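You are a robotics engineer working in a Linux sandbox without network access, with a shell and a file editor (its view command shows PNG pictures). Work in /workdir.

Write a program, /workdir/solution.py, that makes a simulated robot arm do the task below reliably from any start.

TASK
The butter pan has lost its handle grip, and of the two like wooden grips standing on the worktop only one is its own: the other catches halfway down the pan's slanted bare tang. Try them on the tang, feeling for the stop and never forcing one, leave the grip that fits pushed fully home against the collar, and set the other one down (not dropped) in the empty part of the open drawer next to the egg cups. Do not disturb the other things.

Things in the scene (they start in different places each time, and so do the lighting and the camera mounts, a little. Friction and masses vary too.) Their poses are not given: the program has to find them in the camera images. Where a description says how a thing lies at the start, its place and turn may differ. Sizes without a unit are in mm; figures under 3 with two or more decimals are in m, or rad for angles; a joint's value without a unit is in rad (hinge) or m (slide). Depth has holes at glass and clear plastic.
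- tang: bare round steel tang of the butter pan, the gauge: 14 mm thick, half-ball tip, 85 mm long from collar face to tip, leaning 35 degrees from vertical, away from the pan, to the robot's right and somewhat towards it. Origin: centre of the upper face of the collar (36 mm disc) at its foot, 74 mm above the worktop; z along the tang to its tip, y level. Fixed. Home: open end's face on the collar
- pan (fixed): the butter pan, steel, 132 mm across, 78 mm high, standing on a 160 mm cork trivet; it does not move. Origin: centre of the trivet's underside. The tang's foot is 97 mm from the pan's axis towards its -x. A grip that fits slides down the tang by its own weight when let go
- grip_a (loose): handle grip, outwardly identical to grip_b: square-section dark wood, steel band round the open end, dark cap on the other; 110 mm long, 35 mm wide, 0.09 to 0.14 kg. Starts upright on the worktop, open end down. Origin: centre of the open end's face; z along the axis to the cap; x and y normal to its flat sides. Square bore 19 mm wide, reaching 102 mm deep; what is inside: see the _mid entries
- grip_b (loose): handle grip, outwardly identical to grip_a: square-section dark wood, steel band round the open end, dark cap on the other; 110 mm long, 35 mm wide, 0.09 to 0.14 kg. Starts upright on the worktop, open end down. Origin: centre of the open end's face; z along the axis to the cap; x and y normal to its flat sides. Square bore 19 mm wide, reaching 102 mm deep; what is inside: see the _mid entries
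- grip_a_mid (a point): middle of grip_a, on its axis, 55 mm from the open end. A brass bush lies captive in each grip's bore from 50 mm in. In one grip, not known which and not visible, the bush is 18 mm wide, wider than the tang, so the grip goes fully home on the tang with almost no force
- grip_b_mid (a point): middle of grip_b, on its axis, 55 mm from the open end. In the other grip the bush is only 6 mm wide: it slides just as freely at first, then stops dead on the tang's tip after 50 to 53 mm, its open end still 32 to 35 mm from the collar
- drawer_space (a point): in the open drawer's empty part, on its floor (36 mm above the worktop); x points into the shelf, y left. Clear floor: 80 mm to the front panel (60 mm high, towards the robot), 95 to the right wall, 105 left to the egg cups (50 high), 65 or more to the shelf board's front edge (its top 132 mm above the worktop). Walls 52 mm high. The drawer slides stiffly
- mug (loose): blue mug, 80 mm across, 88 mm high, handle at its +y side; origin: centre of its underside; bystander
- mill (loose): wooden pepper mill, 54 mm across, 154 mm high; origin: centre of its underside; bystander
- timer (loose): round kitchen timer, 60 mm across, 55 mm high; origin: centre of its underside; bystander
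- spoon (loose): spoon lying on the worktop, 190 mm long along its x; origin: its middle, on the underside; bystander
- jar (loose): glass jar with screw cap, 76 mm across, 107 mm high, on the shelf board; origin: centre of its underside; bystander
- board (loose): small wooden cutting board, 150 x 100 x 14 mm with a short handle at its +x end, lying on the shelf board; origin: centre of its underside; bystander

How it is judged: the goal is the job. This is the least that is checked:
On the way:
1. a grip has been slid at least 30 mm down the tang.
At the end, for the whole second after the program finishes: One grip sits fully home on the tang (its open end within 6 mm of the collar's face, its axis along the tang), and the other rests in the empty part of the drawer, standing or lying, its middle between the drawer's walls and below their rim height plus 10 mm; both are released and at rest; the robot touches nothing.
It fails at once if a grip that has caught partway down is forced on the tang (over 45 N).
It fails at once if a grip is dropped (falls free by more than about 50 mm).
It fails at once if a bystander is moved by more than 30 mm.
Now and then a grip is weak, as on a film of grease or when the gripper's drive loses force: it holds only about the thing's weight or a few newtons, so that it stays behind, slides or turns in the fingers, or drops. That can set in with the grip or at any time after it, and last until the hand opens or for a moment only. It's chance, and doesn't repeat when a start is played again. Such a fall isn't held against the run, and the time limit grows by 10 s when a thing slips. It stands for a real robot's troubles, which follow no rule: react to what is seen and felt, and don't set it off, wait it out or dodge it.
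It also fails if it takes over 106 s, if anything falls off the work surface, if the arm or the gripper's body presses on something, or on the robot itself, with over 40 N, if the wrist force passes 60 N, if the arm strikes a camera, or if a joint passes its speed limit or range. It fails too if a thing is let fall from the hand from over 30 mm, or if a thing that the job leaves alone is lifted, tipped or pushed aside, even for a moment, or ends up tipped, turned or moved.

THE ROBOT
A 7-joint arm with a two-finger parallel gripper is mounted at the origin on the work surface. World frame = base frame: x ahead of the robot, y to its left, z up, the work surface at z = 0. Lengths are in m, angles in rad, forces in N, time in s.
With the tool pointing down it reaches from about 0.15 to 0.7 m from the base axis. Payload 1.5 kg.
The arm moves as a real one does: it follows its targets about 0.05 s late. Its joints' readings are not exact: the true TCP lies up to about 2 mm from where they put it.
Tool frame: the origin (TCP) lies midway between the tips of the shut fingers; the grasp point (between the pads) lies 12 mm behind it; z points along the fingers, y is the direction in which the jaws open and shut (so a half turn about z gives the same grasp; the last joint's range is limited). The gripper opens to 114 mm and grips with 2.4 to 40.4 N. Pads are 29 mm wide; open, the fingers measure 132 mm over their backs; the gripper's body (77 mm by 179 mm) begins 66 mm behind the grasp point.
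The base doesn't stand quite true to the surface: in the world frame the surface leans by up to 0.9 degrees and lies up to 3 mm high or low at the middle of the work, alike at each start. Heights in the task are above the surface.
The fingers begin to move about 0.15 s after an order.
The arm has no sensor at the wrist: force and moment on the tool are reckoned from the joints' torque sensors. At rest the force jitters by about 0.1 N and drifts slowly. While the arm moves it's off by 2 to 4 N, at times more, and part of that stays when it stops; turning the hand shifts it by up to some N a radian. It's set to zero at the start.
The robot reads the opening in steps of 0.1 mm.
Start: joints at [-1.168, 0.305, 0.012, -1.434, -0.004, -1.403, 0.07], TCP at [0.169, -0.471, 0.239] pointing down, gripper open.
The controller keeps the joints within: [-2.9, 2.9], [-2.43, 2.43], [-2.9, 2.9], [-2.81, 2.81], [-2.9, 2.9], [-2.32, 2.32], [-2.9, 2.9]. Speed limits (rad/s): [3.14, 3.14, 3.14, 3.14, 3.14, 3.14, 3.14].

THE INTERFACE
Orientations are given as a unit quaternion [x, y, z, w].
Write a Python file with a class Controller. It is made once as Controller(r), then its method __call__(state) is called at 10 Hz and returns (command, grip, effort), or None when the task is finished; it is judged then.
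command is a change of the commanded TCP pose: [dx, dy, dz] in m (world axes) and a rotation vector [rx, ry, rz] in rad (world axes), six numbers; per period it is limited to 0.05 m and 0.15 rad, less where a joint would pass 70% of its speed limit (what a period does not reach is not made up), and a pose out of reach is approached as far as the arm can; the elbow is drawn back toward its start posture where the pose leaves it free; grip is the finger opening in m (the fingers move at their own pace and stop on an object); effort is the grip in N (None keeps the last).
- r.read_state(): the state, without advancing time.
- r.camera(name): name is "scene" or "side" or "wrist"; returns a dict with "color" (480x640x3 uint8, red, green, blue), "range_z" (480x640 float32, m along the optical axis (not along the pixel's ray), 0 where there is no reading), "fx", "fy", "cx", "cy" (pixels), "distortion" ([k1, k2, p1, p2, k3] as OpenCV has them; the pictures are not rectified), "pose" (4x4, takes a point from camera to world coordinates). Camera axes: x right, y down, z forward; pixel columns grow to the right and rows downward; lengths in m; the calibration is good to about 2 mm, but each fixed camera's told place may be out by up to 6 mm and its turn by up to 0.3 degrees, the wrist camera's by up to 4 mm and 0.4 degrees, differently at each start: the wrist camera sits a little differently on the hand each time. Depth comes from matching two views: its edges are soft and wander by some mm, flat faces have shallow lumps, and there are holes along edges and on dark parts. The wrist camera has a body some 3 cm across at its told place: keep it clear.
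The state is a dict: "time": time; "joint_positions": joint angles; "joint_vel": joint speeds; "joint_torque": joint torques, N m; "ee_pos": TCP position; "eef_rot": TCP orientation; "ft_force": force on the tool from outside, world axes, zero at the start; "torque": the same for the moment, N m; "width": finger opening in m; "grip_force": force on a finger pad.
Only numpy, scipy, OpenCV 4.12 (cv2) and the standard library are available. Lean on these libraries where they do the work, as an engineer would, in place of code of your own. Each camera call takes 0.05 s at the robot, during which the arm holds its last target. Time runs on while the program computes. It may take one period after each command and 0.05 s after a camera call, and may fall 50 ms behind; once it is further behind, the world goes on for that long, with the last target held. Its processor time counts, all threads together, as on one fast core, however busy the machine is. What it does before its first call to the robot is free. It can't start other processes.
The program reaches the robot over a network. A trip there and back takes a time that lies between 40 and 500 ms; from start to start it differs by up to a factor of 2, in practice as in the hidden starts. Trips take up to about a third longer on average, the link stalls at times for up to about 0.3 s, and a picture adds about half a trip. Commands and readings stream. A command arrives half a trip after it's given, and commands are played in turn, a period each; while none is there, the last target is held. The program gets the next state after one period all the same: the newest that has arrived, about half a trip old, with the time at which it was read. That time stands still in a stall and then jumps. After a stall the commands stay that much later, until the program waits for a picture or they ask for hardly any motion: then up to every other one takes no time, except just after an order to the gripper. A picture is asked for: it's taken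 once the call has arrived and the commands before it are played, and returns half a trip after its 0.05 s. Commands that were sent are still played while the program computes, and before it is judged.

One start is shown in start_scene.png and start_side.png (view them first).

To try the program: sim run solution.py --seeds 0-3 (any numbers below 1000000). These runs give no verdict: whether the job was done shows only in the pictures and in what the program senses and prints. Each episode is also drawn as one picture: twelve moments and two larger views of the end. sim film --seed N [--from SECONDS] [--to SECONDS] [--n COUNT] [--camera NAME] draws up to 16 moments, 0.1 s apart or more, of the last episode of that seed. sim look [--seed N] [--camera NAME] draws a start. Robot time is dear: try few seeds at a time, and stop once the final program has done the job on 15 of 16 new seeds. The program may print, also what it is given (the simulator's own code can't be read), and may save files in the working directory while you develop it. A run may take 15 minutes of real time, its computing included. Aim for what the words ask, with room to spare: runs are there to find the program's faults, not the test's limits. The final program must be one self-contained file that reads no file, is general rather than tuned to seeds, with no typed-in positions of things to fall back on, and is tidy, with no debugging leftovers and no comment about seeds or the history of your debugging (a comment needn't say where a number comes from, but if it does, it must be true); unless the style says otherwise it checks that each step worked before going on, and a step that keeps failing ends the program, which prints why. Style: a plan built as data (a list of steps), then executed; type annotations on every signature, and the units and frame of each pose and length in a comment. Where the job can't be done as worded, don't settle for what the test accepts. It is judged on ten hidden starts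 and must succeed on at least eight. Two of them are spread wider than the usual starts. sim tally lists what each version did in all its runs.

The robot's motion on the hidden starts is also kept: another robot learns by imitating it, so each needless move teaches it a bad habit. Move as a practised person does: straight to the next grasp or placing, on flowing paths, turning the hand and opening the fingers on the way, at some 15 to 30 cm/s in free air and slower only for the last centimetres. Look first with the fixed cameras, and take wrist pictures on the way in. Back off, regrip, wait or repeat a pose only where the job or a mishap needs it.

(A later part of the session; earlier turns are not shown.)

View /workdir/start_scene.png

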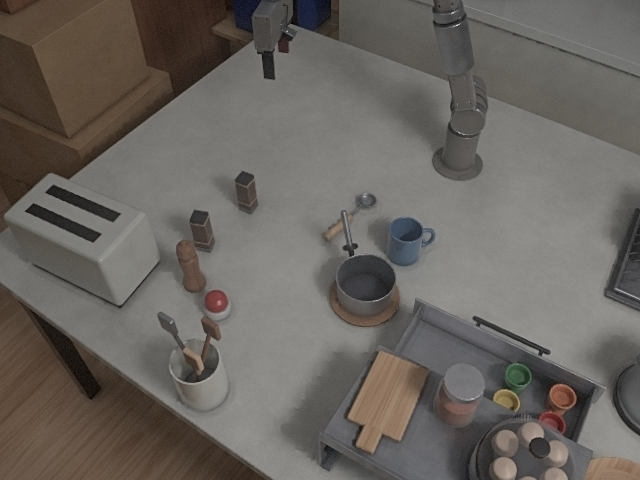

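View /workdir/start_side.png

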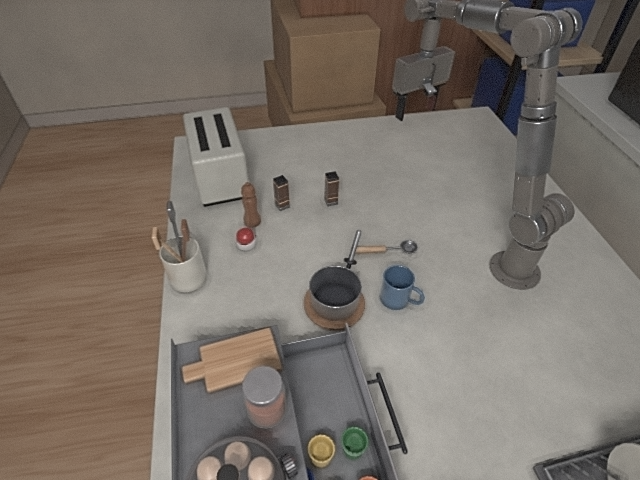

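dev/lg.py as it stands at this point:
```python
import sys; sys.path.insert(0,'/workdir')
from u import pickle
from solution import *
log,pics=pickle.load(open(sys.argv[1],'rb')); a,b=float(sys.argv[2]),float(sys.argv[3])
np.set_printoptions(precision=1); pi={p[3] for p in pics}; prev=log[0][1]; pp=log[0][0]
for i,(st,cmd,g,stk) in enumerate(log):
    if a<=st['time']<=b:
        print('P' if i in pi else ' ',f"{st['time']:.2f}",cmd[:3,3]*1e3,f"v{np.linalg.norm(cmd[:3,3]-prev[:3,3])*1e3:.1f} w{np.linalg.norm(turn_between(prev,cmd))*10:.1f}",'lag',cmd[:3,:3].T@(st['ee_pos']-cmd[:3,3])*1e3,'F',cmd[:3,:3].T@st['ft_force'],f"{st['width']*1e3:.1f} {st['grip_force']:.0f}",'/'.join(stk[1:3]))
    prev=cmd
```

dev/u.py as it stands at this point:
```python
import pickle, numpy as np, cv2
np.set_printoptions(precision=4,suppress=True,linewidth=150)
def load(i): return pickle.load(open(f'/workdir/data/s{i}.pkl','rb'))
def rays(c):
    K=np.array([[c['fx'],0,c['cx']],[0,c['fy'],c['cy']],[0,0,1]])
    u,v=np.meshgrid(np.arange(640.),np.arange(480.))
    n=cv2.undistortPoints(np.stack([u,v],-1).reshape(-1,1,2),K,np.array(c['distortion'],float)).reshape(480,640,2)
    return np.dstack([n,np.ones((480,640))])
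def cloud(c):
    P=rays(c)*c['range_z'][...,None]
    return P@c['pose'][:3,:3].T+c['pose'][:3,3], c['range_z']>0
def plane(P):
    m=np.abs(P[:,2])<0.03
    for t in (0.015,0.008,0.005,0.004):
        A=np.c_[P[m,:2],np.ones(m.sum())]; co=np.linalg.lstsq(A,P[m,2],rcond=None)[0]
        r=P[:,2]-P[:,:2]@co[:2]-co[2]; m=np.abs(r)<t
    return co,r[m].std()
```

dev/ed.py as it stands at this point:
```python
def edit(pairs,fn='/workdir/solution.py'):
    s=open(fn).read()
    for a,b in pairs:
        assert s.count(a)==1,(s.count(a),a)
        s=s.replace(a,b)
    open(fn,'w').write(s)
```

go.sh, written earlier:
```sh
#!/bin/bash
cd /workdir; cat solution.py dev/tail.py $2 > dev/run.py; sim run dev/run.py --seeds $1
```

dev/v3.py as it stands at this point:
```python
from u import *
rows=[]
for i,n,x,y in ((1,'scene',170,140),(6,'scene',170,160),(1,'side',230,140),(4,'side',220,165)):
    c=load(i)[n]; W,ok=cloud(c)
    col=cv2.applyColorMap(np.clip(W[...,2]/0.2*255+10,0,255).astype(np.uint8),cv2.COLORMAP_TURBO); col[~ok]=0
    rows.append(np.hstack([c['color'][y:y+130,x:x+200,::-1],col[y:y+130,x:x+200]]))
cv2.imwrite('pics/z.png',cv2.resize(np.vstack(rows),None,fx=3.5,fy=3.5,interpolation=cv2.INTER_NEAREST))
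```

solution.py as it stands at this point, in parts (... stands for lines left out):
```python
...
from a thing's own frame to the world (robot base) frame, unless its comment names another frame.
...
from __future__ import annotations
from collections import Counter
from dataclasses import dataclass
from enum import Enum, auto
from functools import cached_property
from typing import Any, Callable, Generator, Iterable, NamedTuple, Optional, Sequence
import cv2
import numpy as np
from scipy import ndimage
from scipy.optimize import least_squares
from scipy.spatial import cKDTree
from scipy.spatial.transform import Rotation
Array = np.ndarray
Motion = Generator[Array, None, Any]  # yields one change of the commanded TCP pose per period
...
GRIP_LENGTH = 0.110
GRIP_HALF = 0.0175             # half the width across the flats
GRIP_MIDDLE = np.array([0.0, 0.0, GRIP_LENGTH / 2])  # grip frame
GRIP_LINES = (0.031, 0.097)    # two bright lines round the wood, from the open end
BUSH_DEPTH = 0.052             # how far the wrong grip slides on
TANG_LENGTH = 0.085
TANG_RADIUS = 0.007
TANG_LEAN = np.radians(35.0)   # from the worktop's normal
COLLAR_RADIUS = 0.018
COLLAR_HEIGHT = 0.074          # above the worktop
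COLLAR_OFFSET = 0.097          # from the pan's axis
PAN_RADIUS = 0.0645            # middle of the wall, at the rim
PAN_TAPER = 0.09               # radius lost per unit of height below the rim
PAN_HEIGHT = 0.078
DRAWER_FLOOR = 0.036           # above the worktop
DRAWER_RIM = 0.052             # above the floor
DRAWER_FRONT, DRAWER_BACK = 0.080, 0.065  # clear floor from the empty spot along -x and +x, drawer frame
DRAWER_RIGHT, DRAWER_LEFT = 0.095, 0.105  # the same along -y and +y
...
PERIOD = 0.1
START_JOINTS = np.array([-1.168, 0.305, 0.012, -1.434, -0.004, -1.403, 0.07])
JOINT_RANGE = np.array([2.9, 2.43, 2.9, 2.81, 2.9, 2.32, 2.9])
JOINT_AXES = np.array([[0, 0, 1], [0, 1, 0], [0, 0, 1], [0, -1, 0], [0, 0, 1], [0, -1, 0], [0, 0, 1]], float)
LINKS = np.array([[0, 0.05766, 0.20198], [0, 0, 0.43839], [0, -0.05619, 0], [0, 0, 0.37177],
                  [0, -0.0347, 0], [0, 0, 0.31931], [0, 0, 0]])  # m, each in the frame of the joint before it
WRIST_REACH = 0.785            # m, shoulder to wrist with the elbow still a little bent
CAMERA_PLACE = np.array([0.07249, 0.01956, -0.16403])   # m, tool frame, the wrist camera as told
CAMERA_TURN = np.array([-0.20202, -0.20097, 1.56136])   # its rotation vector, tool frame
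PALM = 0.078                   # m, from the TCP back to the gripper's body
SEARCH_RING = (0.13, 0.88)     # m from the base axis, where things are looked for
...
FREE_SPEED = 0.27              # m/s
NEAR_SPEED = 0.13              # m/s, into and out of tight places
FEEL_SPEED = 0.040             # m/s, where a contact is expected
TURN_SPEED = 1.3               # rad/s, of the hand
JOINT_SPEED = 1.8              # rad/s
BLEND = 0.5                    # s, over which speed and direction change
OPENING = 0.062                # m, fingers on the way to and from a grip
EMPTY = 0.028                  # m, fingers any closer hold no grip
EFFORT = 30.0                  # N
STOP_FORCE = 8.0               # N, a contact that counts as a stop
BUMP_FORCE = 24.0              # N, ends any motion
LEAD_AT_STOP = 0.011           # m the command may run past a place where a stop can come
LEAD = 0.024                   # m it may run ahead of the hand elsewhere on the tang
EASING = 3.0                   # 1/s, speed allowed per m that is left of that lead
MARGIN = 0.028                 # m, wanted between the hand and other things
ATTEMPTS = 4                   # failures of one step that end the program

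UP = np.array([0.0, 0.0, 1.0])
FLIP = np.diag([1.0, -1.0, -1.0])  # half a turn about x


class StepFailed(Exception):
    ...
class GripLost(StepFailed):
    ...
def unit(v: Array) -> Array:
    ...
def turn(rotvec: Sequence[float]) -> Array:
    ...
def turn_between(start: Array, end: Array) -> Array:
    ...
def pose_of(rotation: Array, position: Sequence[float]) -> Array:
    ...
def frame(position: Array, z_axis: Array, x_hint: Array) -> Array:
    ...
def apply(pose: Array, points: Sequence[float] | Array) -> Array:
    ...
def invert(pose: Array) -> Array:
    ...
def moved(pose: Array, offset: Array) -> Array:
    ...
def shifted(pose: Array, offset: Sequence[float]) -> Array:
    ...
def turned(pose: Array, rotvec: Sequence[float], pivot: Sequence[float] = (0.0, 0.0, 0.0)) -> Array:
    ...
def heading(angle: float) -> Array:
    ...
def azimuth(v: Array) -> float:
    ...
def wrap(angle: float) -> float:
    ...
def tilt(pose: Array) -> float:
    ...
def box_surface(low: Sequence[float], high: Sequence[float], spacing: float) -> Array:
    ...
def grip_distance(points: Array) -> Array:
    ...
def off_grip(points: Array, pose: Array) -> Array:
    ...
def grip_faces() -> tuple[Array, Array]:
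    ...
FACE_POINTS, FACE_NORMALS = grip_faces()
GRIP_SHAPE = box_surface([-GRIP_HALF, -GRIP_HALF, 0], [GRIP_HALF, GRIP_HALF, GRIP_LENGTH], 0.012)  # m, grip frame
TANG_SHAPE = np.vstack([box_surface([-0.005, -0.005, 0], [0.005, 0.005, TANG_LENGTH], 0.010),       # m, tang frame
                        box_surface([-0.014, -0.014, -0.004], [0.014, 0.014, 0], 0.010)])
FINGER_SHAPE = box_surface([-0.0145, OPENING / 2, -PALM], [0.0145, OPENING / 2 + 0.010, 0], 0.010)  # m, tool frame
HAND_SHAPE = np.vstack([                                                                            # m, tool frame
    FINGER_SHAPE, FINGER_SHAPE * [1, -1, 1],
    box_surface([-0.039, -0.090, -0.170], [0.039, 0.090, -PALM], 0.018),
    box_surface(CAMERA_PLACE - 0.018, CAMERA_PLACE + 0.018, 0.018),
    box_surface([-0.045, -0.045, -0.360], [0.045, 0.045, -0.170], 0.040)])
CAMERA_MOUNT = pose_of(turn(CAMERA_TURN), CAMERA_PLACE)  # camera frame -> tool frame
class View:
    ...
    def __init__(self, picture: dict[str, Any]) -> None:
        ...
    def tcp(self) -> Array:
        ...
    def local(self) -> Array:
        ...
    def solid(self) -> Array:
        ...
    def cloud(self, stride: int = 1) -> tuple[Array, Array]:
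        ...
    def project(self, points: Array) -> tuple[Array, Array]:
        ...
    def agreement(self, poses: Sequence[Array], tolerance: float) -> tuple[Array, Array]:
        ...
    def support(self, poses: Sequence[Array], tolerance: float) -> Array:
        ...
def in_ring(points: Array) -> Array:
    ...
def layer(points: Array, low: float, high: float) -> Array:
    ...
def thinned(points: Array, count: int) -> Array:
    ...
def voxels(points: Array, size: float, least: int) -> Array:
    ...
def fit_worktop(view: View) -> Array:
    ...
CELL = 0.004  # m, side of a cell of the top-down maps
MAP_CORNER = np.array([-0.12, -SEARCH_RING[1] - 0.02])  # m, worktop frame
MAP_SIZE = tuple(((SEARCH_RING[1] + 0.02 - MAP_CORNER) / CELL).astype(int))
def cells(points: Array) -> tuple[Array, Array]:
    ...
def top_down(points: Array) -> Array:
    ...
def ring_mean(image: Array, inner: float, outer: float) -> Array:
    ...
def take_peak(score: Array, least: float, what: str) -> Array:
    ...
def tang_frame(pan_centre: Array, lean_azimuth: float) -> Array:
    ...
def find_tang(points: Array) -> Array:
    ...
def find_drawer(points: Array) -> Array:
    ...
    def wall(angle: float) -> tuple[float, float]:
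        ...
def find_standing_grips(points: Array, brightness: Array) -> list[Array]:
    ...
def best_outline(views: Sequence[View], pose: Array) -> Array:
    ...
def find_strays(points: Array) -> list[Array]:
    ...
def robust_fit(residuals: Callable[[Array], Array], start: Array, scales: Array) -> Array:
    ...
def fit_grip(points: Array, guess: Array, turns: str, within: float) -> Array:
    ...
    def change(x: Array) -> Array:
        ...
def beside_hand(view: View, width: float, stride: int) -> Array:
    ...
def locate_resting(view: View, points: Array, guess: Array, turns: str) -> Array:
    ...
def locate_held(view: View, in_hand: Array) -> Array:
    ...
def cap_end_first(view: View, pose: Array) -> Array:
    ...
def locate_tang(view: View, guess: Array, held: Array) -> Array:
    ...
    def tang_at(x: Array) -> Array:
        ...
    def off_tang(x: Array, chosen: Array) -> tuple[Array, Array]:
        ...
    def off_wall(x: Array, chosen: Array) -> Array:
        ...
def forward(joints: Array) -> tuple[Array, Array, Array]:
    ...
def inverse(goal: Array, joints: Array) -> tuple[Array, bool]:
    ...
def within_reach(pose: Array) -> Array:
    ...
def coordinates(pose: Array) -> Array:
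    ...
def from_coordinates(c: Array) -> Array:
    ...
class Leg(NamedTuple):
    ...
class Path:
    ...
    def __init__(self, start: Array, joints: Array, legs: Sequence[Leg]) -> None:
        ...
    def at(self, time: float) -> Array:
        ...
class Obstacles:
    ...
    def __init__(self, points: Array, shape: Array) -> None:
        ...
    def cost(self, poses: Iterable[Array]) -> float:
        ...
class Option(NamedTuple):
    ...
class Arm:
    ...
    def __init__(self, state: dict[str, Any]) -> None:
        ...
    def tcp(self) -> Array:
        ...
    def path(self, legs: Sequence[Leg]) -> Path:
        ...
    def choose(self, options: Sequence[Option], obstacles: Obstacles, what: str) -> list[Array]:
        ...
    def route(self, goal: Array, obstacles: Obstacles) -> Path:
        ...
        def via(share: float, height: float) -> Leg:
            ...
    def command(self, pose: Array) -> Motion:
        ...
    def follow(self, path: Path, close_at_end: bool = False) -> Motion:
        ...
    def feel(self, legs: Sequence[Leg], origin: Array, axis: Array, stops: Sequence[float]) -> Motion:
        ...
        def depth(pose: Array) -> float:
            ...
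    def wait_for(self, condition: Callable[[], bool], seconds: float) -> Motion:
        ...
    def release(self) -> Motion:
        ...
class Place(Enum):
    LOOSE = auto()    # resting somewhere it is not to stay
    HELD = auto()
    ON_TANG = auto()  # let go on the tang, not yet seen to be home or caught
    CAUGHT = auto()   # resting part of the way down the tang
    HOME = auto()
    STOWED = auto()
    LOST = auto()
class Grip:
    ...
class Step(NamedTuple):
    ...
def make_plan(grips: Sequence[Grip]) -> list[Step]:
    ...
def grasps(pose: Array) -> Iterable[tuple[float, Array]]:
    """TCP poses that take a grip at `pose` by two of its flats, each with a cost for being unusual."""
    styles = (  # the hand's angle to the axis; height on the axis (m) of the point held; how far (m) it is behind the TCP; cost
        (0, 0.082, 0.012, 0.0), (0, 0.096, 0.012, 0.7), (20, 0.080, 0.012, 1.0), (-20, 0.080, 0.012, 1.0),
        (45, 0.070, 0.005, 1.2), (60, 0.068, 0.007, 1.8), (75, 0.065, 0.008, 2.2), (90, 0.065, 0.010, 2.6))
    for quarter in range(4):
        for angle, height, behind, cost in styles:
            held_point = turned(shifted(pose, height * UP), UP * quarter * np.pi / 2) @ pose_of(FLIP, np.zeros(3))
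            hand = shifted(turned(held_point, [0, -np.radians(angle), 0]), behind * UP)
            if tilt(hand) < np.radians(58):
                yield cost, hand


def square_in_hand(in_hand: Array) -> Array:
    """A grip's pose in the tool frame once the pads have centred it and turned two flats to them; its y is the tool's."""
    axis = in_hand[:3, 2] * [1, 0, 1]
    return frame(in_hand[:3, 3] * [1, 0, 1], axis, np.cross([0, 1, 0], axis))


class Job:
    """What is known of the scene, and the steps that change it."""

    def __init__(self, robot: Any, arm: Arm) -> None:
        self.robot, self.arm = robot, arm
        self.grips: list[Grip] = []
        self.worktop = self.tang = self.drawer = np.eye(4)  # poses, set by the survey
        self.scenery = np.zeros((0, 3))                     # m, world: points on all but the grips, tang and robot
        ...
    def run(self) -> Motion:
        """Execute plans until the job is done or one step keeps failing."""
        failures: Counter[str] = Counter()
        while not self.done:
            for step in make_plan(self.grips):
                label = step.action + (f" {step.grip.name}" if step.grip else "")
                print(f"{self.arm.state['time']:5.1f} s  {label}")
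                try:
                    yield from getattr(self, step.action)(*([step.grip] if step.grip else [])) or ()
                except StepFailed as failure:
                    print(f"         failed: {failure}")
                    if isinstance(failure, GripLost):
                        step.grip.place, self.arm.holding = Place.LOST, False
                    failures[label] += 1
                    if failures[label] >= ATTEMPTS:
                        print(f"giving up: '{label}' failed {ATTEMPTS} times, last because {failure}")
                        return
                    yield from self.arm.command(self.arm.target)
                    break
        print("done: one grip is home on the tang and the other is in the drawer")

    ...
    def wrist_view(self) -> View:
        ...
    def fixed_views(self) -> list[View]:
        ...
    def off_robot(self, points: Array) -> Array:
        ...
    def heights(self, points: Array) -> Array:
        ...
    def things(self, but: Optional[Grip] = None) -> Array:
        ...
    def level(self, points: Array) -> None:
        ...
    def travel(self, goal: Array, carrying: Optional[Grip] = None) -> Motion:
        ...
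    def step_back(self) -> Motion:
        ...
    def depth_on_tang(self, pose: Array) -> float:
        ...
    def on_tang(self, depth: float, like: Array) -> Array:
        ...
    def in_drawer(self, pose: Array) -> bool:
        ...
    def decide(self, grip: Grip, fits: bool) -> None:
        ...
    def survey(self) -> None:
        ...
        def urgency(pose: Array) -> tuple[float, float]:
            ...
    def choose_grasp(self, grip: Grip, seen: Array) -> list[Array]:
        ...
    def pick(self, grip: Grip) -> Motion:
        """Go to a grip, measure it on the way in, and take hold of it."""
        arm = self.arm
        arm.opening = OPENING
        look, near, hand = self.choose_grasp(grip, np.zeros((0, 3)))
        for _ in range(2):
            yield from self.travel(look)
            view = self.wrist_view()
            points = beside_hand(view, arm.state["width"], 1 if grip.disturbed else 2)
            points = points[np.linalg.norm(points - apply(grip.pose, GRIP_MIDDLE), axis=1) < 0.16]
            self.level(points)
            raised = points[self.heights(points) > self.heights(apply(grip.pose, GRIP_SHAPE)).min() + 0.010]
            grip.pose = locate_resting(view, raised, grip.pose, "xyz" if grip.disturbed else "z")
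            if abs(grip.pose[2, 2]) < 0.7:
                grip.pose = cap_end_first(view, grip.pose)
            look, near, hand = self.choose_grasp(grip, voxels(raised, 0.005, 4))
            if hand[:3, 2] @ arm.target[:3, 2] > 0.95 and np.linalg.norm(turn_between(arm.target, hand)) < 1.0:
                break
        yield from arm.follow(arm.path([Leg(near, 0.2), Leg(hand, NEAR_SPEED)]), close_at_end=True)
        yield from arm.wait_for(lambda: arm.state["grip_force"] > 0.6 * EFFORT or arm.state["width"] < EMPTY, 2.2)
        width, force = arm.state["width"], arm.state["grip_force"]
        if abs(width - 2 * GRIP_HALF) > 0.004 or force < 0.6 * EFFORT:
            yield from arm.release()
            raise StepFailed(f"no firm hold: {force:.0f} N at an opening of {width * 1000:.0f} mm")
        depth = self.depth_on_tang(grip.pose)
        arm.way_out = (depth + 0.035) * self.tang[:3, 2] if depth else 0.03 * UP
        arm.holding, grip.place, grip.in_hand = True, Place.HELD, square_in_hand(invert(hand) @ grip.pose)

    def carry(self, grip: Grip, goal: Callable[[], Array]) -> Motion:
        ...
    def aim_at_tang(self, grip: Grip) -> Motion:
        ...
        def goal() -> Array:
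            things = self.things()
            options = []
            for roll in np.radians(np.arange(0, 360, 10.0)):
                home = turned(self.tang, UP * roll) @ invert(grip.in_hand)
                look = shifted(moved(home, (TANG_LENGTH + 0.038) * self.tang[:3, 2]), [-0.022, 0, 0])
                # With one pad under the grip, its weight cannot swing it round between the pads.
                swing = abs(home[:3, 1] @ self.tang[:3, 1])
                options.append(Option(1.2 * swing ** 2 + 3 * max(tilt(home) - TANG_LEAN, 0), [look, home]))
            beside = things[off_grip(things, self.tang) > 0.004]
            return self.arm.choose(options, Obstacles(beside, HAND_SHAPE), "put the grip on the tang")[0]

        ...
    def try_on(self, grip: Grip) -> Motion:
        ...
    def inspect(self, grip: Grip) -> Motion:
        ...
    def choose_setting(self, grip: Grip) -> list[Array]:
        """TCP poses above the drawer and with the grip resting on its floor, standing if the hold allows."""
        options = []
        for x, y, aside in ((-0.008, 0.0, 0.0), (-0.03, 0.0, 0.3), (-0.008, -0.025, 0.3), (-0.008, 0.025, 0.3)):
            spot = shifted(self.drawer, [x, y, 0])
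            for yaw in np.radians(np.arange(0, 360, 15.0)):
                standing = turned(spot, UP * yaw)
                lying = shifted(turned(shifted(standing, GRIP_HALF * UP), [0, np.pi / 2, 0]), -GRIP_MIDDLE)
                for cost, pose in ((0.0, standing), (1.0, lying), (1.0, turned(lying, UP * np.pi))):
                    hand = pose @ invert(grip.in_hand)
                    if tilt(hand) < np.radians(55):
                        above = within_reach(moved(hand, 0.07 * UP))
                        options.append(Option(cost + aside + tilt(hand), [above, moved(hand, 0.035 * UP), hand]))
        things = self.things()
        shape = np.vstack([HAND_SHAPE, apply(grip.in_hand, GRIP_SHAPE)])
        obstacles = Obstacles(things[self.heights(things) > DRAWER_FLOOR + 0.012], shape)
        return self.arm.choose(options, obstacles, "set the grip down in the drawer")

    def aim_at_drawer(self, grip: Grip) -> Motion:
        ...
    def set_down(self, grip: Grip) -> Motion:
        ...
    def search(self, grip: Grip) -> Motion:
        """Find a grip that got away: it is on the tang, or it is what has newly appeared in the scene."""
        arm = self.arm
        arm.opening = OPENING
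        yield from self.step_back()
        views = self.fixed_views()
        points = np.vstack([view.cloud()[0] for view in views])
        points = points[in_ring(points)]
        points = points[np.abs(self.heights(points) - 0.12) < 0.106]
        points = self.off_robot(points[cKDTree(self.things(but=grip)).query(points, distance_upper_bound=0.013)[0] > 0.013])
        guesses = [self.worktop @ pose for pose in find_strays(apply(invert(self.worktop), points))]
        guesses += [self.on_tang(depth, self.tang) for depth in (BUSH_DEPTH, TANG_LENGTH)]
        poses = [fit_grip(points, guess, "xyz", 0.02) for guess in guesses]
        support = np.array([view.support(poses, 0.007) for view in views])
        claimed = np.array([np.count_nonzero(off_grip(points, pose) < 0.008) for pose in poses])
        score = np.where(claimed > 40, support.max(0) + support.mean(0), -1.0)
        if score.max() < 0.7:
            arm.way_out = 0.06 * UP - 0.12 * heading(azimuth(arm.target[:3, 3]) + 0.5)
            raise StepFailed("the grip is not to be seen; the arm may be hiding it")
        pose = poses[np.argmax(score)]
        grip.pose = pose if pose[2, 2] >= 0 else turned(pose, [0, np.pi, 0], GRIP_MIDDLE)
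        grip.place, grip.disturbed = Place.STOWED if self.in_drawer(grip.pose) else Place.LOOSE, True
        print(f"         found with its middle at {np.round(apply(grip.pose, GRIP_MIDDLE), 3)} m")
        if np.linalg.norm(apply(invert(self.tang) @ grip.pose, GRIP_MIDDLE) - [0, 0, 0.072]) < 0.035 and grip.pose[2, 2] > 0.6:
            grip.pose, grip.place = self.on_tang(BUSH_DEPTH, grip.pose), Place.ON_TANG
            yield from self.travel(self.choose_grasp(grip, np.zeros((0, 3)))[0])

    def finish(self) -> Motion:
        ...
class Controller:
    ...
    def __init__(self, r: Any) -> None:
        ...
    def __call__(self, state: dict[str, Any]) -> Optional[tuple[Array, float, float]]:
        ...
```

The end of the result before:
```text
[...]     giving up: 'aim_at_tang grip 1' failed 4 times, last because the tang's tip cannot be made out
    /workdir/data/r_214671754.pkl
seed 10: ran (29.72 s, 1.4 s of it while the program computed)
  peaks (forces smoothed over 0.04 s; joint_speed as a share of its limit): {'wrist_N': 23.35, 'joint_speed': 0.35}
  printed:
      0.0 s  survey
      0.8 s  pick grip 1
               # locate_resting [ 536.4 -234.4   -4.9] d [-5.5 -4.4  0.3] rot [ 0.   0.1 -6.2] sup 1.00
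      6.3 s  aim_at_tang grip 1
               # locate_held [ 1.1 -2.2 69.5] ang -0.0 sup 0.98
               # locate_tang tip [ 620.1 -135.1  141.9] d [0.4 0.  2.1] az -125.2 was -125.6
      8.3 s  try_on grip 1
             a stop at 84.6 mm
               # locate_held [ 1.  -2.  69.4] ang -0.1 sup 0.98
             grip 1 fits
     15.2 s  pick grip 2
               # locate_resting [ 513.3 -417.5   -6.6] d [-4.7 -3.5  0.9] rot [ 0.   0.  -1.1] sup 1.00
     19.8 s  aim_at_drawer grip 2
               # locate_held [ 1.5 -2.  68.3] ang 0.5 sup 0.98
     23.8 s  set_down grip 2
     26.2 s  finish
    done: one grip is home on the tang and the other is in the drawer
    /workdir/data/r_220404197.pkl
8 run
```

```bash
cd /workdir; python3 dev/lg.py data/r_172466729.pkl 8 15.5; python3 dev/lg.py data/r_214671754.pkl 5.6 9; cat > dev/rp.py <<'E'
import sys; sys.path.insert(0,'/workdir')
from u import pickle
import solution as S
from solution import *
def replay(fn,hook=None):
    log,pics=pickle.load(open(fn,'rb'))
    class R:
        k=0; st=log[0][0]
        def camera(s,n):
            p=pics[s.k]; s.k+=1; assert p[0]==n; s.st=p[2]; return p[1]
        def read_state(s): return s.st
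    r=R(); c=Controller(r)
    try:
        for l in log:
            if c(l[0]) is None: break
    except (AssertionError,IndexError): print('diverged')
    return c
E
cat > dev/t5.py <<'E'
from rp import *
np.set_printoptions(precision=3)
oc=Arm.choose
def ch(s,options,obs,what):
    r=oc(s,options,obs,what); here=coordinates(s.target)
    if 'take' in what:
        L=sorted([(o.cost+0.5*np.linalg.norm((coordinates(o.poses[0])-here)[3:]),[round(obs.cost([p]),2) for p in o.poses],coordinates(o.poses[-1])) for o in options],key=lambda x:x[0]+sum(x[1]))
        for l in L[:4]: print('      ',round(l[0],2),l[1:])
        print()
    return r
Arm.choose=ch
replay('data/r_214671754.pkl')
log,pics=pickle.load(open('data/r_214671754.pkl','rb')); cv2.imwrite('pics/z.png',np.hstack([pics[5][1]['color'],pics[6][1]['color']])[...,::-1])
E
python3 dev/t5.py
```

View /workdir/pics/z.png

```text
  8.47 [ 497.4 -147.9  231.3] v2.7 w0.0 lag [-1.9 -0.4 -3.4] F [-1.8  0.8 -0.6] 34.9 30 try_on/feel
  8.57 [ 500.  -149.   227.7] v4.5 w0.0 lag [-4.8 -1.3 -6.7] F [-1.9  0.6 -0.9] 34.9 30 try_on/feel
  8.67 [ 503.3 -150.3  223. ] v5.9 w0.0 lag [ -8.5  -2.6 -11.2] F [-2.2  0.8 -0.6] 34.9 30 try_on/feel
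  8.76 [ 507.  -151.2  217.6] v6.6 w0.0 lag [-12.3  -4.1 -16.4] F [-1.8  0.1 -1. ] 34.9 30 try_on/feel
  8.88 [ 510.4 -151.5  212.3] v6.4 w0.0 lag [-15.7  -5.8 -21.5] F [-0.7  0.7 -1.8] 34.9 30 try_on/feel
  9.00 [ 513.1 -151.   207.7] v5.3 w0.0 lag [-16.5  -6.4 -24.2] F [-2.3 -0.5 -1.2] 34.9 30 try_on/feel
  9.08 [ 515.1 -149.8  203.9] v4.5 w0.0 lag [-14.9  -5.1 -25.6] F [-0.3  0.6 -1.3] 34.9 30 try_on/feel
  9.19 [ 516.6 -148.   200.6] v4.0 w0.0 lag [-11.3  -3.2 -24.4] F [0.  1.8 0.1] 34.9 30 try_on/feel
  9.24 [ 517.9 -146.3  197.7] v3.6 w0.0 lag [ -9.4  -2.3 -25.3] F [-0.   1.  -2.3] 34.9 30 try_on/feel
  9.34 [ 518.8 -145.2  195.7] v2.5 w0.0 lag [ -5.7  -1.  -22.3] F [-0.5  1.2 -1. ] 34.9 30 try_on/feel
  9.49 [ 519.4 -144.4  194.3] v1.7 w0.0 lag [ -0.9  -0.5 -16.9] F [-1.   0.5 -0.7] 34.9 30 try_on/feel
  9.58 [ 519.9 -143.8  193.3] v1.2 w0.0 lag [  1.1  -1.1 -14.9] F [-0.8 -0.4  0.3] 34.9 30 try_on/feel
  9.61 [ 520.2 -143.5  192.6] v0.9 w0.0 lag [  1.5  -1.2 -14.8] F [-1.6 -0.2 -2.1] 34.9 30 try_on/feel
  9.74 [ 520.4 -143.2  192.1] v0.6 w0.0 lag [ 0.9 -0.9 -9.9] F [-0.5  0.5 -0.9] 34.9 30 try_on/feel
  9.86 [ 520.8 -142.6  191.1] v1.2 w0.0 lag [ 0.4 -0.5 -7.1] F [-1.9 -0.  -0.4] 34.9 30 try_on/feel
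  9.97 [ 521.5 -141.8  189.6] v1.8 w0.0 lag [ 0.2 -0.3 -6.6] F [-2.3  0.1  0. ] 34.9 30 try_on/feel
  10.03 [ 522.4 -140.7  187.7] v2.4 w0.0 lag [ 0.2 -0.2 -8. ] F [-2.8 -0.5  0. ] 34.9 30 try_on/feel
  10.12 [ 523.5 -139.4  185.3] v3.0 w0.0 lag [  0.2  -0.1 -10. ] F [-2.7 -0.4 -1.6] 34.9 30 try_on/feel
  10.28 [ 524.8 -137.7  182.3] v3.6 w0.0 lag [  0.1  -0.  -12.3] F [-1.3  0.  -1.7] 34.9 30 try_on/feel
  10.39 [ 526.2 -136.   179.2] v3.8 w0.0 lag [  0.1  -0.  -15. ] F [-1.5  1.4 -2.4] 34.9 30 try_on/feel
  10.48 [ 527.3 -134.5  176.6] v3.2 w0.0 lag [  0.1   0.  -16.6] F [-1.5 -0.9 -1.3] 34.9 30 try_on/feel
  10.48 [ 528.1 -133.5  174.8] v2.2 w0.0 lag [  0.1   0.  -18.8] F [-1.5 -0.9 -1.3] 34.9 30 try_on/feel
  10.68 [ 529.1 -132.2  172.5] v2.8 w0.0 lag [  0.1  -0.  -16.4] F [-3.1  1.6 -2. ] 34.9 30 try_on/feel
  10.76 [ 530.3 -130.8  170. ] v3.1 w0.0 lag [  0.1  -0.  -16.9] F [-2.1  1.8 -2. ] 34.9 30 try_on/feel
  10.88 [ 531.5 -129.2  167.2] v3.6 w0.0 lag [  0.   -0.  -15.7] F [-2.   1.6 -0.7] 34.9 30 try_on/feel
  10.98 [ 532.8 -127.6  164.3] v3.5 w0.0 lag [ -0.   -0.  -15.8] F [-1.3  1.6 -1.1] 34.9 30 try_on/feel
  11.09 [ 534.  -126.2  161.7] v3.2 w0.0 lag [ -0.   -0.  -16.5] F [-0.9  1.2 -1.6] 34.9 30 try_on/feel
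  11.16 [ 535.  -124.9  159.4] v2.8 w0.0 lag [  0.1   0.  -17.6] F [-0.9 -0.1 -1.2] 34.9 30 try_on/feel
  11.26 [ 536.  -123.6  157.1] v2.8 w0.0 lag [  0.1  -0.  -17.4] F [-0.6 -0.6 -0.8] 34.9 30 try_on/feel
  11.37 [ 537.1 -122.2  154.7] v3.1 w0.0 lag [  0.1   0.  -16.9] F [-1.2  1.4 -1.6] 34.9 30 try_on/feel
  11.48 [ 537.9 -121.2  152.9] v2.2 w0.0 lag [  0.   -0.  -14.9] F [-0.9  0.3 -1. ] 34.9 30 try_on/feel
  11.56 [ 538.5 -120.5  151.6] v1.5 w0.0 lag [  0.   -0.  -13.9] F [-1.5  1.1 -0.5] 34.9 30 try_on/feel
  11.69 [ 538.9 -120.   150.7] v1.1 w0.0 lag [  0.   -0.  -11.1] F [-1.   0.3 -2.2] 34.9 30 try_on/feel
  11.79 [ 539.2 -119.7  150.1] v0.8 w0.0 lag [ 0.1 -0.  -9.1] F [-0.2  0.8 -1.4] 34.9 30 try_on/feel
  11.88 [ 539.7 -119.1  149. ] v1.3 w0.0 lag [ 0.1 -0.  -8. ] F [-1.8  2.1 -1. ] 34.9 30 try_on/feel
  12.00 [ 540.3 -118.2  147.5] v1.9 w0.0 lag [ 0.  -0.  -6.8] F [-2.8  0.5 -1.1] 34.9 30 try_on/feel
  12.08 [ 541.3 -117.1  145.4] v2.5 w0.0 lag [ 0. -0. -8.] F [-1.8  1.  -2.3] 34.9 30 try_on/feel
  12.18 [ 542.4 -115.6  142.9] v3.1 w0.0 lag [  0.  -0. -10.] F [-0.8  1.9 -1.3] 34.9 30 try_on/feel
  12.22 [ 543.7 -114.   139.9] v3.7 w0.0 lag [  0.1  -0.  -13.3] F [-1.3  1.6 -1.9] 34.9 30 try_on/feel
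  12.39 [ 545.1 -112.3  136.9] v3.7 w0.0 lag [  0.1   0.  -15.3] F [-1.4  0.6 -3.9] 34.9 30 try_on/feel
  12.49 [ 546.2 -110.8  134.3] v3.2 w0.0 lag [  0.1   0.  -16.6] F [-1.  -0.5 -2. ] 34.9 30 try_on/feel
  12.59 [ 547.1 -109.7  132.3] v2.4 w0.0 lag [  0.2   0.1 -18.3] F [ 0.7 -0.3 -2.1] 34.9 30 try_on/feel
  12.67 [ 547.9 -108.7  130.5] v2.2 w0.0 lag [  0.3   0.2 -18.8] F [-1.3  2.1 -1.1] 34.9 30 try_on/feel
  12.80 [ 548.9 -107.4  128.2] v2.8 w0.0 lag [  0.1   0.1 -17.2] F [-1.2  0.8 -1.1] 34.9 30 try_on/feel
  12.90 [ 549.8 -106.3  126.3] v2.4 w0.0 lag [  0.2   0.4 -16. ] F [-1.8 -0.5 -0.5] 34.9 30 try_on/feel
  12.98 [ 550.5 -105.5  124.9] v1.7 w0.0 lag [  0.3   0.6 -14.7] F [-1.8  0.5 -0.8] 34.9 30 try_on/feel
  13.09 [ 550.9 -105.   123.9] v1.2 w0.0 lag [  0.4   0.7 -12.7] F [-0.6  1.7 -0.7] 34.9 30 try_on/feel
  13.19 [ 551.2 -104.6  123.2] v0.8 w0.0 lag [  0.3   0.5 -11.1] F [-0.7  0.8 -0.3] 34.9 30 try_on/feel
  13.21 [ 551.4 -104.3  122.7] v0.6 w0.0 lag [  0.3   0.5 -11.3] F [-0.9 -0.3 -1. ] 34.9 30 try_on/feel
  13.39 [ 549.5 -106.8  127.1] v5.4 w0.0 lag [ 1.1  1.8 -5.4] F [ -3.7  -0.1 -15.7] 34.9 30 try_on/feel
  13.49 [ 547.5 -109.2  131.5] v5.4 w0.0 lag [1.2 1.8 0. ] F [ -5.7   0.1 -21.4] 34.9 30 try_on/feel
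P 13.60 [ 547.5 -109.2  131.5] v0.0 w0.0 lag [1.3 1.8 0.1] F [ -6.9   0.1 -26.2] 34.9 30 try_on/release
  14.42 [ 547.5 -109.2  131.5] v0.0 w0.0 lag [ 1.7  2.3 -0. ] F [-0.5 -0.4 -6.3] 34.9 30 try_on/release
  14.53 [ 547.5 -109.2  131.5] v0.0 w0.0 lag [ 1.3  2.2 -0. ] F [-0.1  0.8 -7.2] 34.9 30 try_on/release
  14.59 [ 547.5 -109.2  131.5] v0.0 w0.0 lag [ 0.9  2.  -0.1] F [-1.   1.  -7.2] 34.9 30 try_on/release
  14.59 [ 547.5 -109.2  131.5] v0.0 w0.0 lag [ 0.9  2.  -0.1] F [-1.   1.  -7.2] 34.9 30 try_on/release
  14.76 [ 547.5 -109.2  131.5] v0.0 w0.0 lag [ 0.2  1.5 -0.1] F [ 0.4  0.6 -7.9] 34.9 30 try_on/release
  14.93 [ 547.  -109.8  132.5] v1.3 w0.0 lag [-5.3 -3.2  4.6] F [-1.2  0.2 -1.1] 49.0 0 pick/travel
  15.02 [ 545.6 -111.6  135.7] v3.9 w0.0 lag [-4.8 -4.3  9. ] F [-0.6 -0.5 -0.9] 58.0 0 pick/travel
  15.12 [ 543.3 -114.5  141. ] v6.5 w0.0 lag [-3.  -1.7 14. ] F [-1.2 -0.7 -1.8] 61.5 0 pick/travel
  15.22 [ 539.9 -118.7  148.4] v9.1 w0.0 lag [-1.5 -0.1 21.9] F [-1.  -0.8 -2.2] 61.9 0 pick/travel
  15.32 [ 535.9 -124.2  157.9] v11.7 w0.0 lag [-1.3  0.4 33.3] F [-0.8 -0.3 -1.1] 62.0 0 pick/travel
  15.43 [ 533.9 -132.5  168.9] v14.0 w0.2 lag [-5.4 -0.6 45.9] F [-1.2 -1.4 -0.5] 62.0 0 pick/travel
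  5.68 [ 490.6 -244.7   66.1] v0.0 w0.0 lag [ 0.3 -0.  -5.5] F [ 2.  -0.8  2.1] 62.0 0 pick/wait_for
  5.78 [ 490.6 -244.7   66.1] v0.0 w0.0 lag [ 0.2 -0.  -2.1] F [1.2 0.1 1. ] 61.8 0 pick/wait_for
  5.88 [ 490.6 -244.7   66.1] v0.0 w0.0 lag [ 0.1 -0.1 -0.8] F [1.6 1.9 1.8] 54.2 0 pick/wait_for
  5.97 [ 490.6 -244.7   66.1] v0.0 w0.0 lag [ 0.1 -0.1 -0.6] F [1.2 1.8 2.1] 43.4 0 pick/wait_for
  6.08 [ 490.6 -244.7   67.4] v1.3 w0.0 lag [ 0.5 -0.1  0.8] F [1.3 1.5 0.4] 34.9 30 aim_at_tang/carry
  6.19 [ 490.6 -244.7   71.3] v3.9 w0.0 lag [ 1.9 -0.1  4.4] F [1.2 1.1 0. ] 34.9 30 aim_at_tang/carry
  6.29 [ 490.6 -244.8   78.5] v7.2 w0.0 lag [ 4.4 -0.1 11.2] F [1.9 1.5 0.5] 35.0 4 aim_at_tang/carry
  6.39 [ 490.4 -244.9   90.9] v12.4 w0.2 lag [ 8.8 -0.1 23. ] F [2.5 1.4 1.5] 35.0 3 aim_at_tang/carry
  6.48 [ 490.1 -245.3  108.7] v17.8 w0.3 lag [14.4  1.1 39.7] F [ 2.7 -0.5  0.7] 35.0 3 aim_at_tang/carry
  6.59 [ 489.5 -245.8  130.7] v21.9 w0.5 lag [20.4  3.5 58.6] F [0.9 1.5 2.7] 35.0 3 aim_at_tang/carry
  6.68 [ 488.9 -246.4  155.4] v24.7 w0.6 lag [27.3  5.4 73.8] F [2.3 1.2 3.2] 35.0 3 aim_at_tang/carry
  6.78 [ 488.  -247.2  181.1] v25.7 w0.8 lag [32.6  7.3 83.1] F [1.6 0.4 2.6] 35.0 3 aim_at_tang/carry
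  6.89 [ 487.1 -248.1  201.8] v20.8 w0.9 lag [33.4  9.3 82.2] F [1.7 0.3 2.1] 32.9 0 aim_at_tang/carry
  6.97 [ 486.5 -248.7  214.3] v12.5 w0.5 lag [31.3 10.  75.8] F [0.5 1.7 1.9] 14.1 0 aim_at_tang/carry
  7.10 [ 486.3 -248.9  219.5] v5.2 w0.2 lag [21.3  6.9 51.7] F [1.6 1.1 1.6] 1.0 0 aim_at_tang/carry
  7.17 [ 486.3 -248.9  219.5] v0.0 w0.0 lag [14.9  5.  36.1] F [ 1.1 -0.3  2. ] 0.4 0 command
P 7.28 [ 486.  -248.9  218.9] v0.7 w0.1 lag [ 7.   4.1 13.6] F [1.4 1.1 0.7] 0.4 0 pick/travel
  8.28 [ 485.2 -249.   217. ] v2.0 w0.4 lag [-0.7 -1.9 -2. ] F [0.5 1.7 2.1] 0.4 0 pick/travel
  8.39 [ 483.8 -249.2  214. ] v3.3 w0.7 lag [-0.7 -3.6 -4.9] F [-0.1  2.2  2. ] 0.4 0 pick/travel
  8.46 [ 481.9 -249.4  209.8] v4.7 w1.0 lag [ 0.  -6.3 -8.9] F [0.  2.3 2.3] 0.4 0 pick/travel
  8.57 [ 479.5 -249.7  204.3] v6.0 w1.2 lag [  2.7  -9.8 -13. ] F [-0.8 -0.9  1.7] 2.2 0 pick/travel
  8.69 [ 476.8 -250.1  198.3] v6.6 w1.4 lag [  5.2 -10.9 -15.8] F [ 0.2 -0.1  0.6] 13.6 0 pick/travel
  8.79 [ 474.  -250.4  192.2] v6.6 w1.4 lag [  8.1 -10.6 -17.9] F [-2.1 -0.2  0.9] 24.8 0 pick/travel
  8.89 [ 471.3 -250.7  186.2] v6.6 w1.4 lag [ 10.8  -9.6 -18.7] F [ 0.8 -0.7  0.8] 36.0 0 pick/travel
  8.99 [ 468.6 -251.   180.1] v6.6 w1.4 lag [ 14.3  -7.9 -19.5] F [1.5 0.3 2.8] 47.3 0 pick/travel
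  0.0 s  survey
  0.6 s  pick grip 1
       1.72 ([0.0, 0.0, 0.39], array([ 0.497, -0.239,  0.057,  0.355,  0.071, -1.361]))
       2.16 ([0.0, 0.0, 0.13], array([ 0.502, -0.242,  0.057,  0.086, -0.343,  0.207]))
       1.84 ([0.0, 0.26, 0.6], array([ 0.498, -0.243,  0.073,  0.014, -0.002,  0.209]))
       3.34 ([0.0, 0.0, 0.13], array([ 0.502, -0.242,  0.057,  0.086, -0.343, -2.934]))

       1.59 ([0.0, 0.0, 0.29], array([ 0.491, -0.245,  0.066,  0.359,  0.051, -1.419]))
       1.86 ([0.0, 0.03, 0.4], array([ 0.491, -0.249,  0.081,  0.014, -0.002,  0.151]))
       2.18 ([0.0, 0.05, 0.12], array([ 0.495, -0.248,  0.066,  0.066, -0.347,  0.149]))
       1.44 ([0.0, 0.45, 0.57], array([ 0.491, -0.249,  0.081,  0.014, -0.002, -1.42 ]))

  6.1 s  aim_at_tang grip 1
         failed: the grip slipped out of the fingers
  7.3 s  search grip 1
         found with its middle at [ 0.488 -0.247  0.053] m
  8.0 s  pick grip 1
       1.99 ([0.0, 0.01, 0.06], array([ 0.492, -0.247,  0.066,  0.054, -0.328,  0.106]))
       1.81 ([0.0, 0.0, 0.27], array([ 0.487, -0.243,  0.066,  0.364,  0.057, -1.465]))
       1.67 ([0.0, 0.03, 0.44], array([ 0.488, -0.248,  0.081,  0.016,  0.02 ,  0.109]))
       1.59 ([0.0, 0.41, 0.66], array([ 0.488, -0.248,  0.081,  0.016,  0.02 , -1.462]))

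       1.47 ([0.0, 0.03, 0.07], array([ 0.495, -0.247,  0.066,  0.081, -0.354,  0.205]))
       1.28 ([0.0, 0.0, 0.4], array([ 0.491, -0.248,  0.081,  0.009, -0.012,  0.206]))
       0.58 ([0.0, 0.02, 1.97], array([ 0.491, -0.248,  0.067,  0.009, -0.012,  0.206]))
       2.3 ([0.0, 0.0, 0.31], array([ 0.49 , -0.243,  0.066,  0.351,  0.06 , -1.362]))

 12.0 s  aim_at_tang grip 1
         failed: the tang's tip cannot be made out
 14.7 s  aim_at_tang grip 1
         failed: the tang's tip cannot be made out
 15.8 s  aim_at_tang grip 1
         failed: the tang's tip cannot be made out
giving up: 'aim_at_tang grip 1' failed 4 times, last because the tang's tip cannot be made out
```

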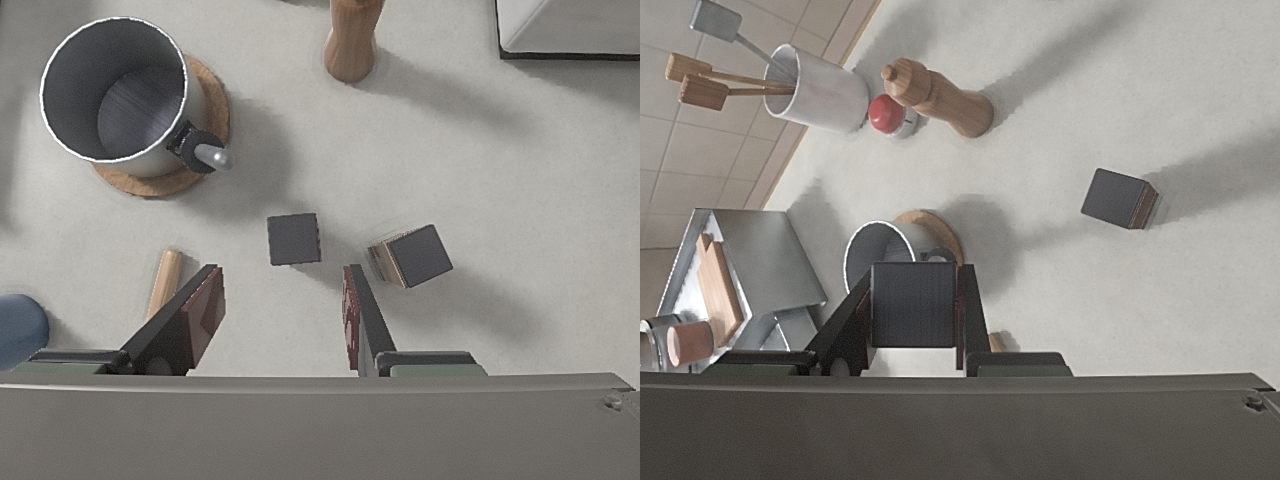

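```bash
cd /workdir; cat > dev/e2.py <<'E'
from ed import edit
edit([
("LEAD_AT_STOP = 0.011 ","LEAD_AT_STOP = 0.010 "),
("""(0, 0.096, 0.012, 0.7), (20, 0.080, 0.012, 1.0), (-20, 0.080, 0.012, 1.0),
        (45, 0.070, 0.005, 1.2), (60, 0.068, 0.007, 1.8), (75, 0.065, 0.008, 2.2), (90, 0.065, 0.010, 2.6))""",
"""(0, 0.096, 0.012, 0.6), (20, 0.080, 0.012, 1.5), (-20, 0.080, 0.012, 2.5),
        (45, 0.070, 0.005, 2.0), (60, 0.068, 0.007, 2.6), (75, 0.065, 0.008, 3.0), (90, 0.065, 0.010, 3.4))"""),
("""            things = self.things()
            options = []
            for roll""","""            things, aside = self.things(), sight_line(grip.in_hand)
            options = []
            for roll"""),
("""look = shifted(moved(home, (TANG_LENGTH + 0.038) * self.tang[:3, 2]), [-0.022, 0, 0])""",
 """look = shifted(moved(home, (TANG_LENGTH + LOOK_GAP) * self.tang[:3, 2]), -aside)"""),
("""class Job:
""","""def sight_line(in_hand: Array) -> Array:
    \"\"\"The least offset (m, tool frame) from the held grip's axis at which the wrist camera sees the tang's tip.\"\"\"
    ahead, sideways = apply(in_hand, -LOOK_GAP * UP), in_hand[:3, 0] * np.sign(in_hand[0, 0])
    offsets = np.outer(np.arange(0.0, 0.08, 0.004), sideways)
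    clear = [off_grip(np.linspace(CAMERA_PLACE, ahead + offset, 60), in_hand).min() > 0.010 for offset in offsets]
    return offsets[np.argmax(clear)]


class Job:
"""),
("MARGIN = 0.028 ","LOOK_GAP = 0.038               # m, from the grip's open end to the tang's tip for the picture of both\nMARGIN = 0.028 "),
("""                        step.grip.place, self.arm.holding = Place.LOST, False
""","""                        step.grip.place, self.arm.holding, self.arm.opening = Place.LOST, False, OPENING
"""),
("""        arm = self.arm
        arm.opening = OPENING
        yield from self.step_back()
        views = self.fixed_views()
        points = np.vstack""","""        arm = self.arm
        yield from self.step_back()
        views = self.fixed_views()
        points = np.vstack"""),
])
E
python3 dev/e2.py; python3 - <<'E'
from solution import *
for b in (0,20,-20,45,90):
    a=np.radians(b); z=np.array([-np.sin(a),0,-np.cos(a)]); print(b,sight_line(frame(np.array([0,0,-.012])-0.082*z,z,np.cross([0,1,0],z))))
E
cat > dev/mk.sh <<'E'
#!/bin/bash
# step tick [sub]: open the fingers for 4 periods, `tick` periods into `step`
cat > /workdir/dev/inj.py <<F
np.set_printoptions(precision=3,suppress=True)
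def _inj(s,st,out):
    k=s.stack(); s.n=getattr(s,'n',0)
    if s.n>=$2 or (len(k)>1 and k[1]=='$1'): s.n+=1
    if $2<s.n<=$2+3:
        if s.n==$2+1: print('   INJECT at',st['time'],st['ee_pos'])
        return out[0],0.05,out[2]
    return out
Controller.inject=_inj
F
E
chmod +x dev/mk.sh; dev/mk.sh aim_at_tang 11; dev/go.sh 3-4 dev/inj.py
```

```text
0 [ 0.02 -0.   -0.  ]
20 [ 0.01127631 -0.         -0.00410424]
-20 [ 0.0375877  -0.          0.01368081]
45 [ 0. -0. -0.]
90 [ 0. -0. -0.]
seed 3: ran (48.79 s, 2.26 s of it while the program computed)
  peaks (forces smoothed over 0.04 s; joint_speed as a share of its limit): {'wrist_N': 18.55, 'joint_speed': 0.6}
  printed:
      0.0 s  survey
      0.5 s  pick grip 1
               # locate_resting [ 488.553 -461.058   -2.767] d [-5.444 -7.056 -0.512] rot [-0.014 -0.024  4.155] sup 1.00
      5.1 s  aim_at_tang grip 1
       INJECT at 6.1917 [ 0.461 -0.392  0.133]
             failed: the grip slipped out of the fingers
      7.6 s  search grip 1
             found with its middle at [ 0.342 -0.168  0.015] m
      8.3 s  pick grip 1
               # locate_resting [ 329.371 -115.06    18.393] d [ 1.463 -0.517  3.453] rot [-0.895  8.437 -2.562] sup 1.00
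               # cap_end_first [-0.206  0.978  0.008] flipped True
               # locate_resting [ 351.024 -218.175   17.372] d [-1.054  4.513 -0.106] rot [-0.014 -0.496 -0.499] sup 0.96
               # cap_end_first [-0.198  0.98   0.006] flipped False
     17.4 s  aim_at_tang grip 1
               # locate_held [65.864 -0.005 31.197] ang 59.9 sup 1.00
             the grip's open end has moved 8 mm in the hand
               # locate_tang tip [ 438.534 -146.785  149.058] d [13.401 -0.944  6.14 ] az -120.4 was -122.0
     20.7 s  try_on grip 1
             a stop at 86.3 mm
               # locate_held [63.366 -0.064 35.676] ang 56.6 sup 1.00
             failed: the grip did not go onto the tang
     27.5 s  aim_at_tang grip 1
               # locate_held [49.276  0.899 47.401] ang 45.1 sup 0.99
             the grip's open end has moved 18 mm in the hand
               # locate_held [49.271  0.825 47.569] ang 45.0 sup 0.99
               # locate_tang tip [ 426.519 -147.403  144.013] d [-12.015  -0.619  -5.044] az -120.8 was -120.4
     30.8 s  try_on grip 1
             a stop at 85.5 mm
               # locate_held [49.405  1.01  47.338] ang 45.2 sup 0.99
             grip 1 fits
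     36.4 s  pick grip 2
               # locate_resting [ 548.431 -240.255   -0.397] d [-5.566 -2.248  0.413] rot [ 0.015  0.026 -4.599] sup 1.00
     40.3 s  aim_at_drawer grip 2
               # locate_held [ 0.419 -0.423 70.432] ang -0.0 sup 0.98
     43.4 s  set_down grip 2
     45.6 s  finish
    done: one grip is home on the tang and the other is in the drawer
    /workdir/data/r_367055438.pkl
seed 4: ran (9.99 s, 0.86 s of it while the program computed)
  peaks (forces smoothed over 0.04 s; joint_speed as a share of its limit): {'wrist_N': 2.41, 'joint_speed': 0.38}
  printed:
      0.0 s  survey
      0.9 s  pick grip 1
               # locate_resting [ 529.709 -336.526   -6.291] d [-4.291 -2.551 -1.702] rot [-0.007  0.09  -8.06 ] sup 1.00
      6.0 s  aim_at_tang grip 1
       INJECT at 7.025 [ 0.529 -0.322  0.126]
             failed: the grip in the hand cannot be made out
    Traceback (most recent call last):
      File "/workdir/dev/run.py", line 869, in run
        yield from getattr(self, step.action)(*([step.grip] if step.grip else [])) or ()
      File "/workdir/dev/run.py", line 1054, in aim_at_tang
        view = yield from self.carry(grip, goal)
               ^^^^^^^^^^^^^^^^^^^^^^^^^^^^^^^^^
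      File "/workdir/dev/run.py", line 1032, in carry
        before, grip.in_hand = grip.in_hand, locate_held(view, grip.in_hand)
                                             ~~~~~~~~~~~^^^^^^^^^^^^^^^^^^^^
      File "/workdir/dev/run.py", line 1201, in g
        r=f(*a,**k); print('           #',name,fmt(r,a)); return r
      File "/workdir/dev/run.py", line 494, in locate_held
        raise StepFailed("the grip in the hand cannot be made out")
    program.StepFailed: the grip in the hand cannot be made out
    
    During handling of the above exception, another exception occurred:
    
    Traceback (most recent call last):
      File "/workdir/dev/run.py", line 1218, in __call__
        try: out=super().__call__(st)
                 ~~~~~~~~~~~~~~~~^^^^
      File "/workdir/dev/run.py", line 1188, in __call__
        command = next(self.motion, None)
      File "/workdir/dev/run.py", line 878, in run
        yield from self.arm.command(self.arm.target)
      File "/workdir/dev/run.py", line 716, in command
        raise GripLost("the grip slipped out of the fingers")
    program.GripLost: the grip slipped out of the fingers
    
    /workdir/data/r_307968971.pkl
seed 3 drawn, picture: /workdir/pics/film_23_3.png
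seed 4 drawn, picture: /workdir/pics/film_23_4.png
2 run
```

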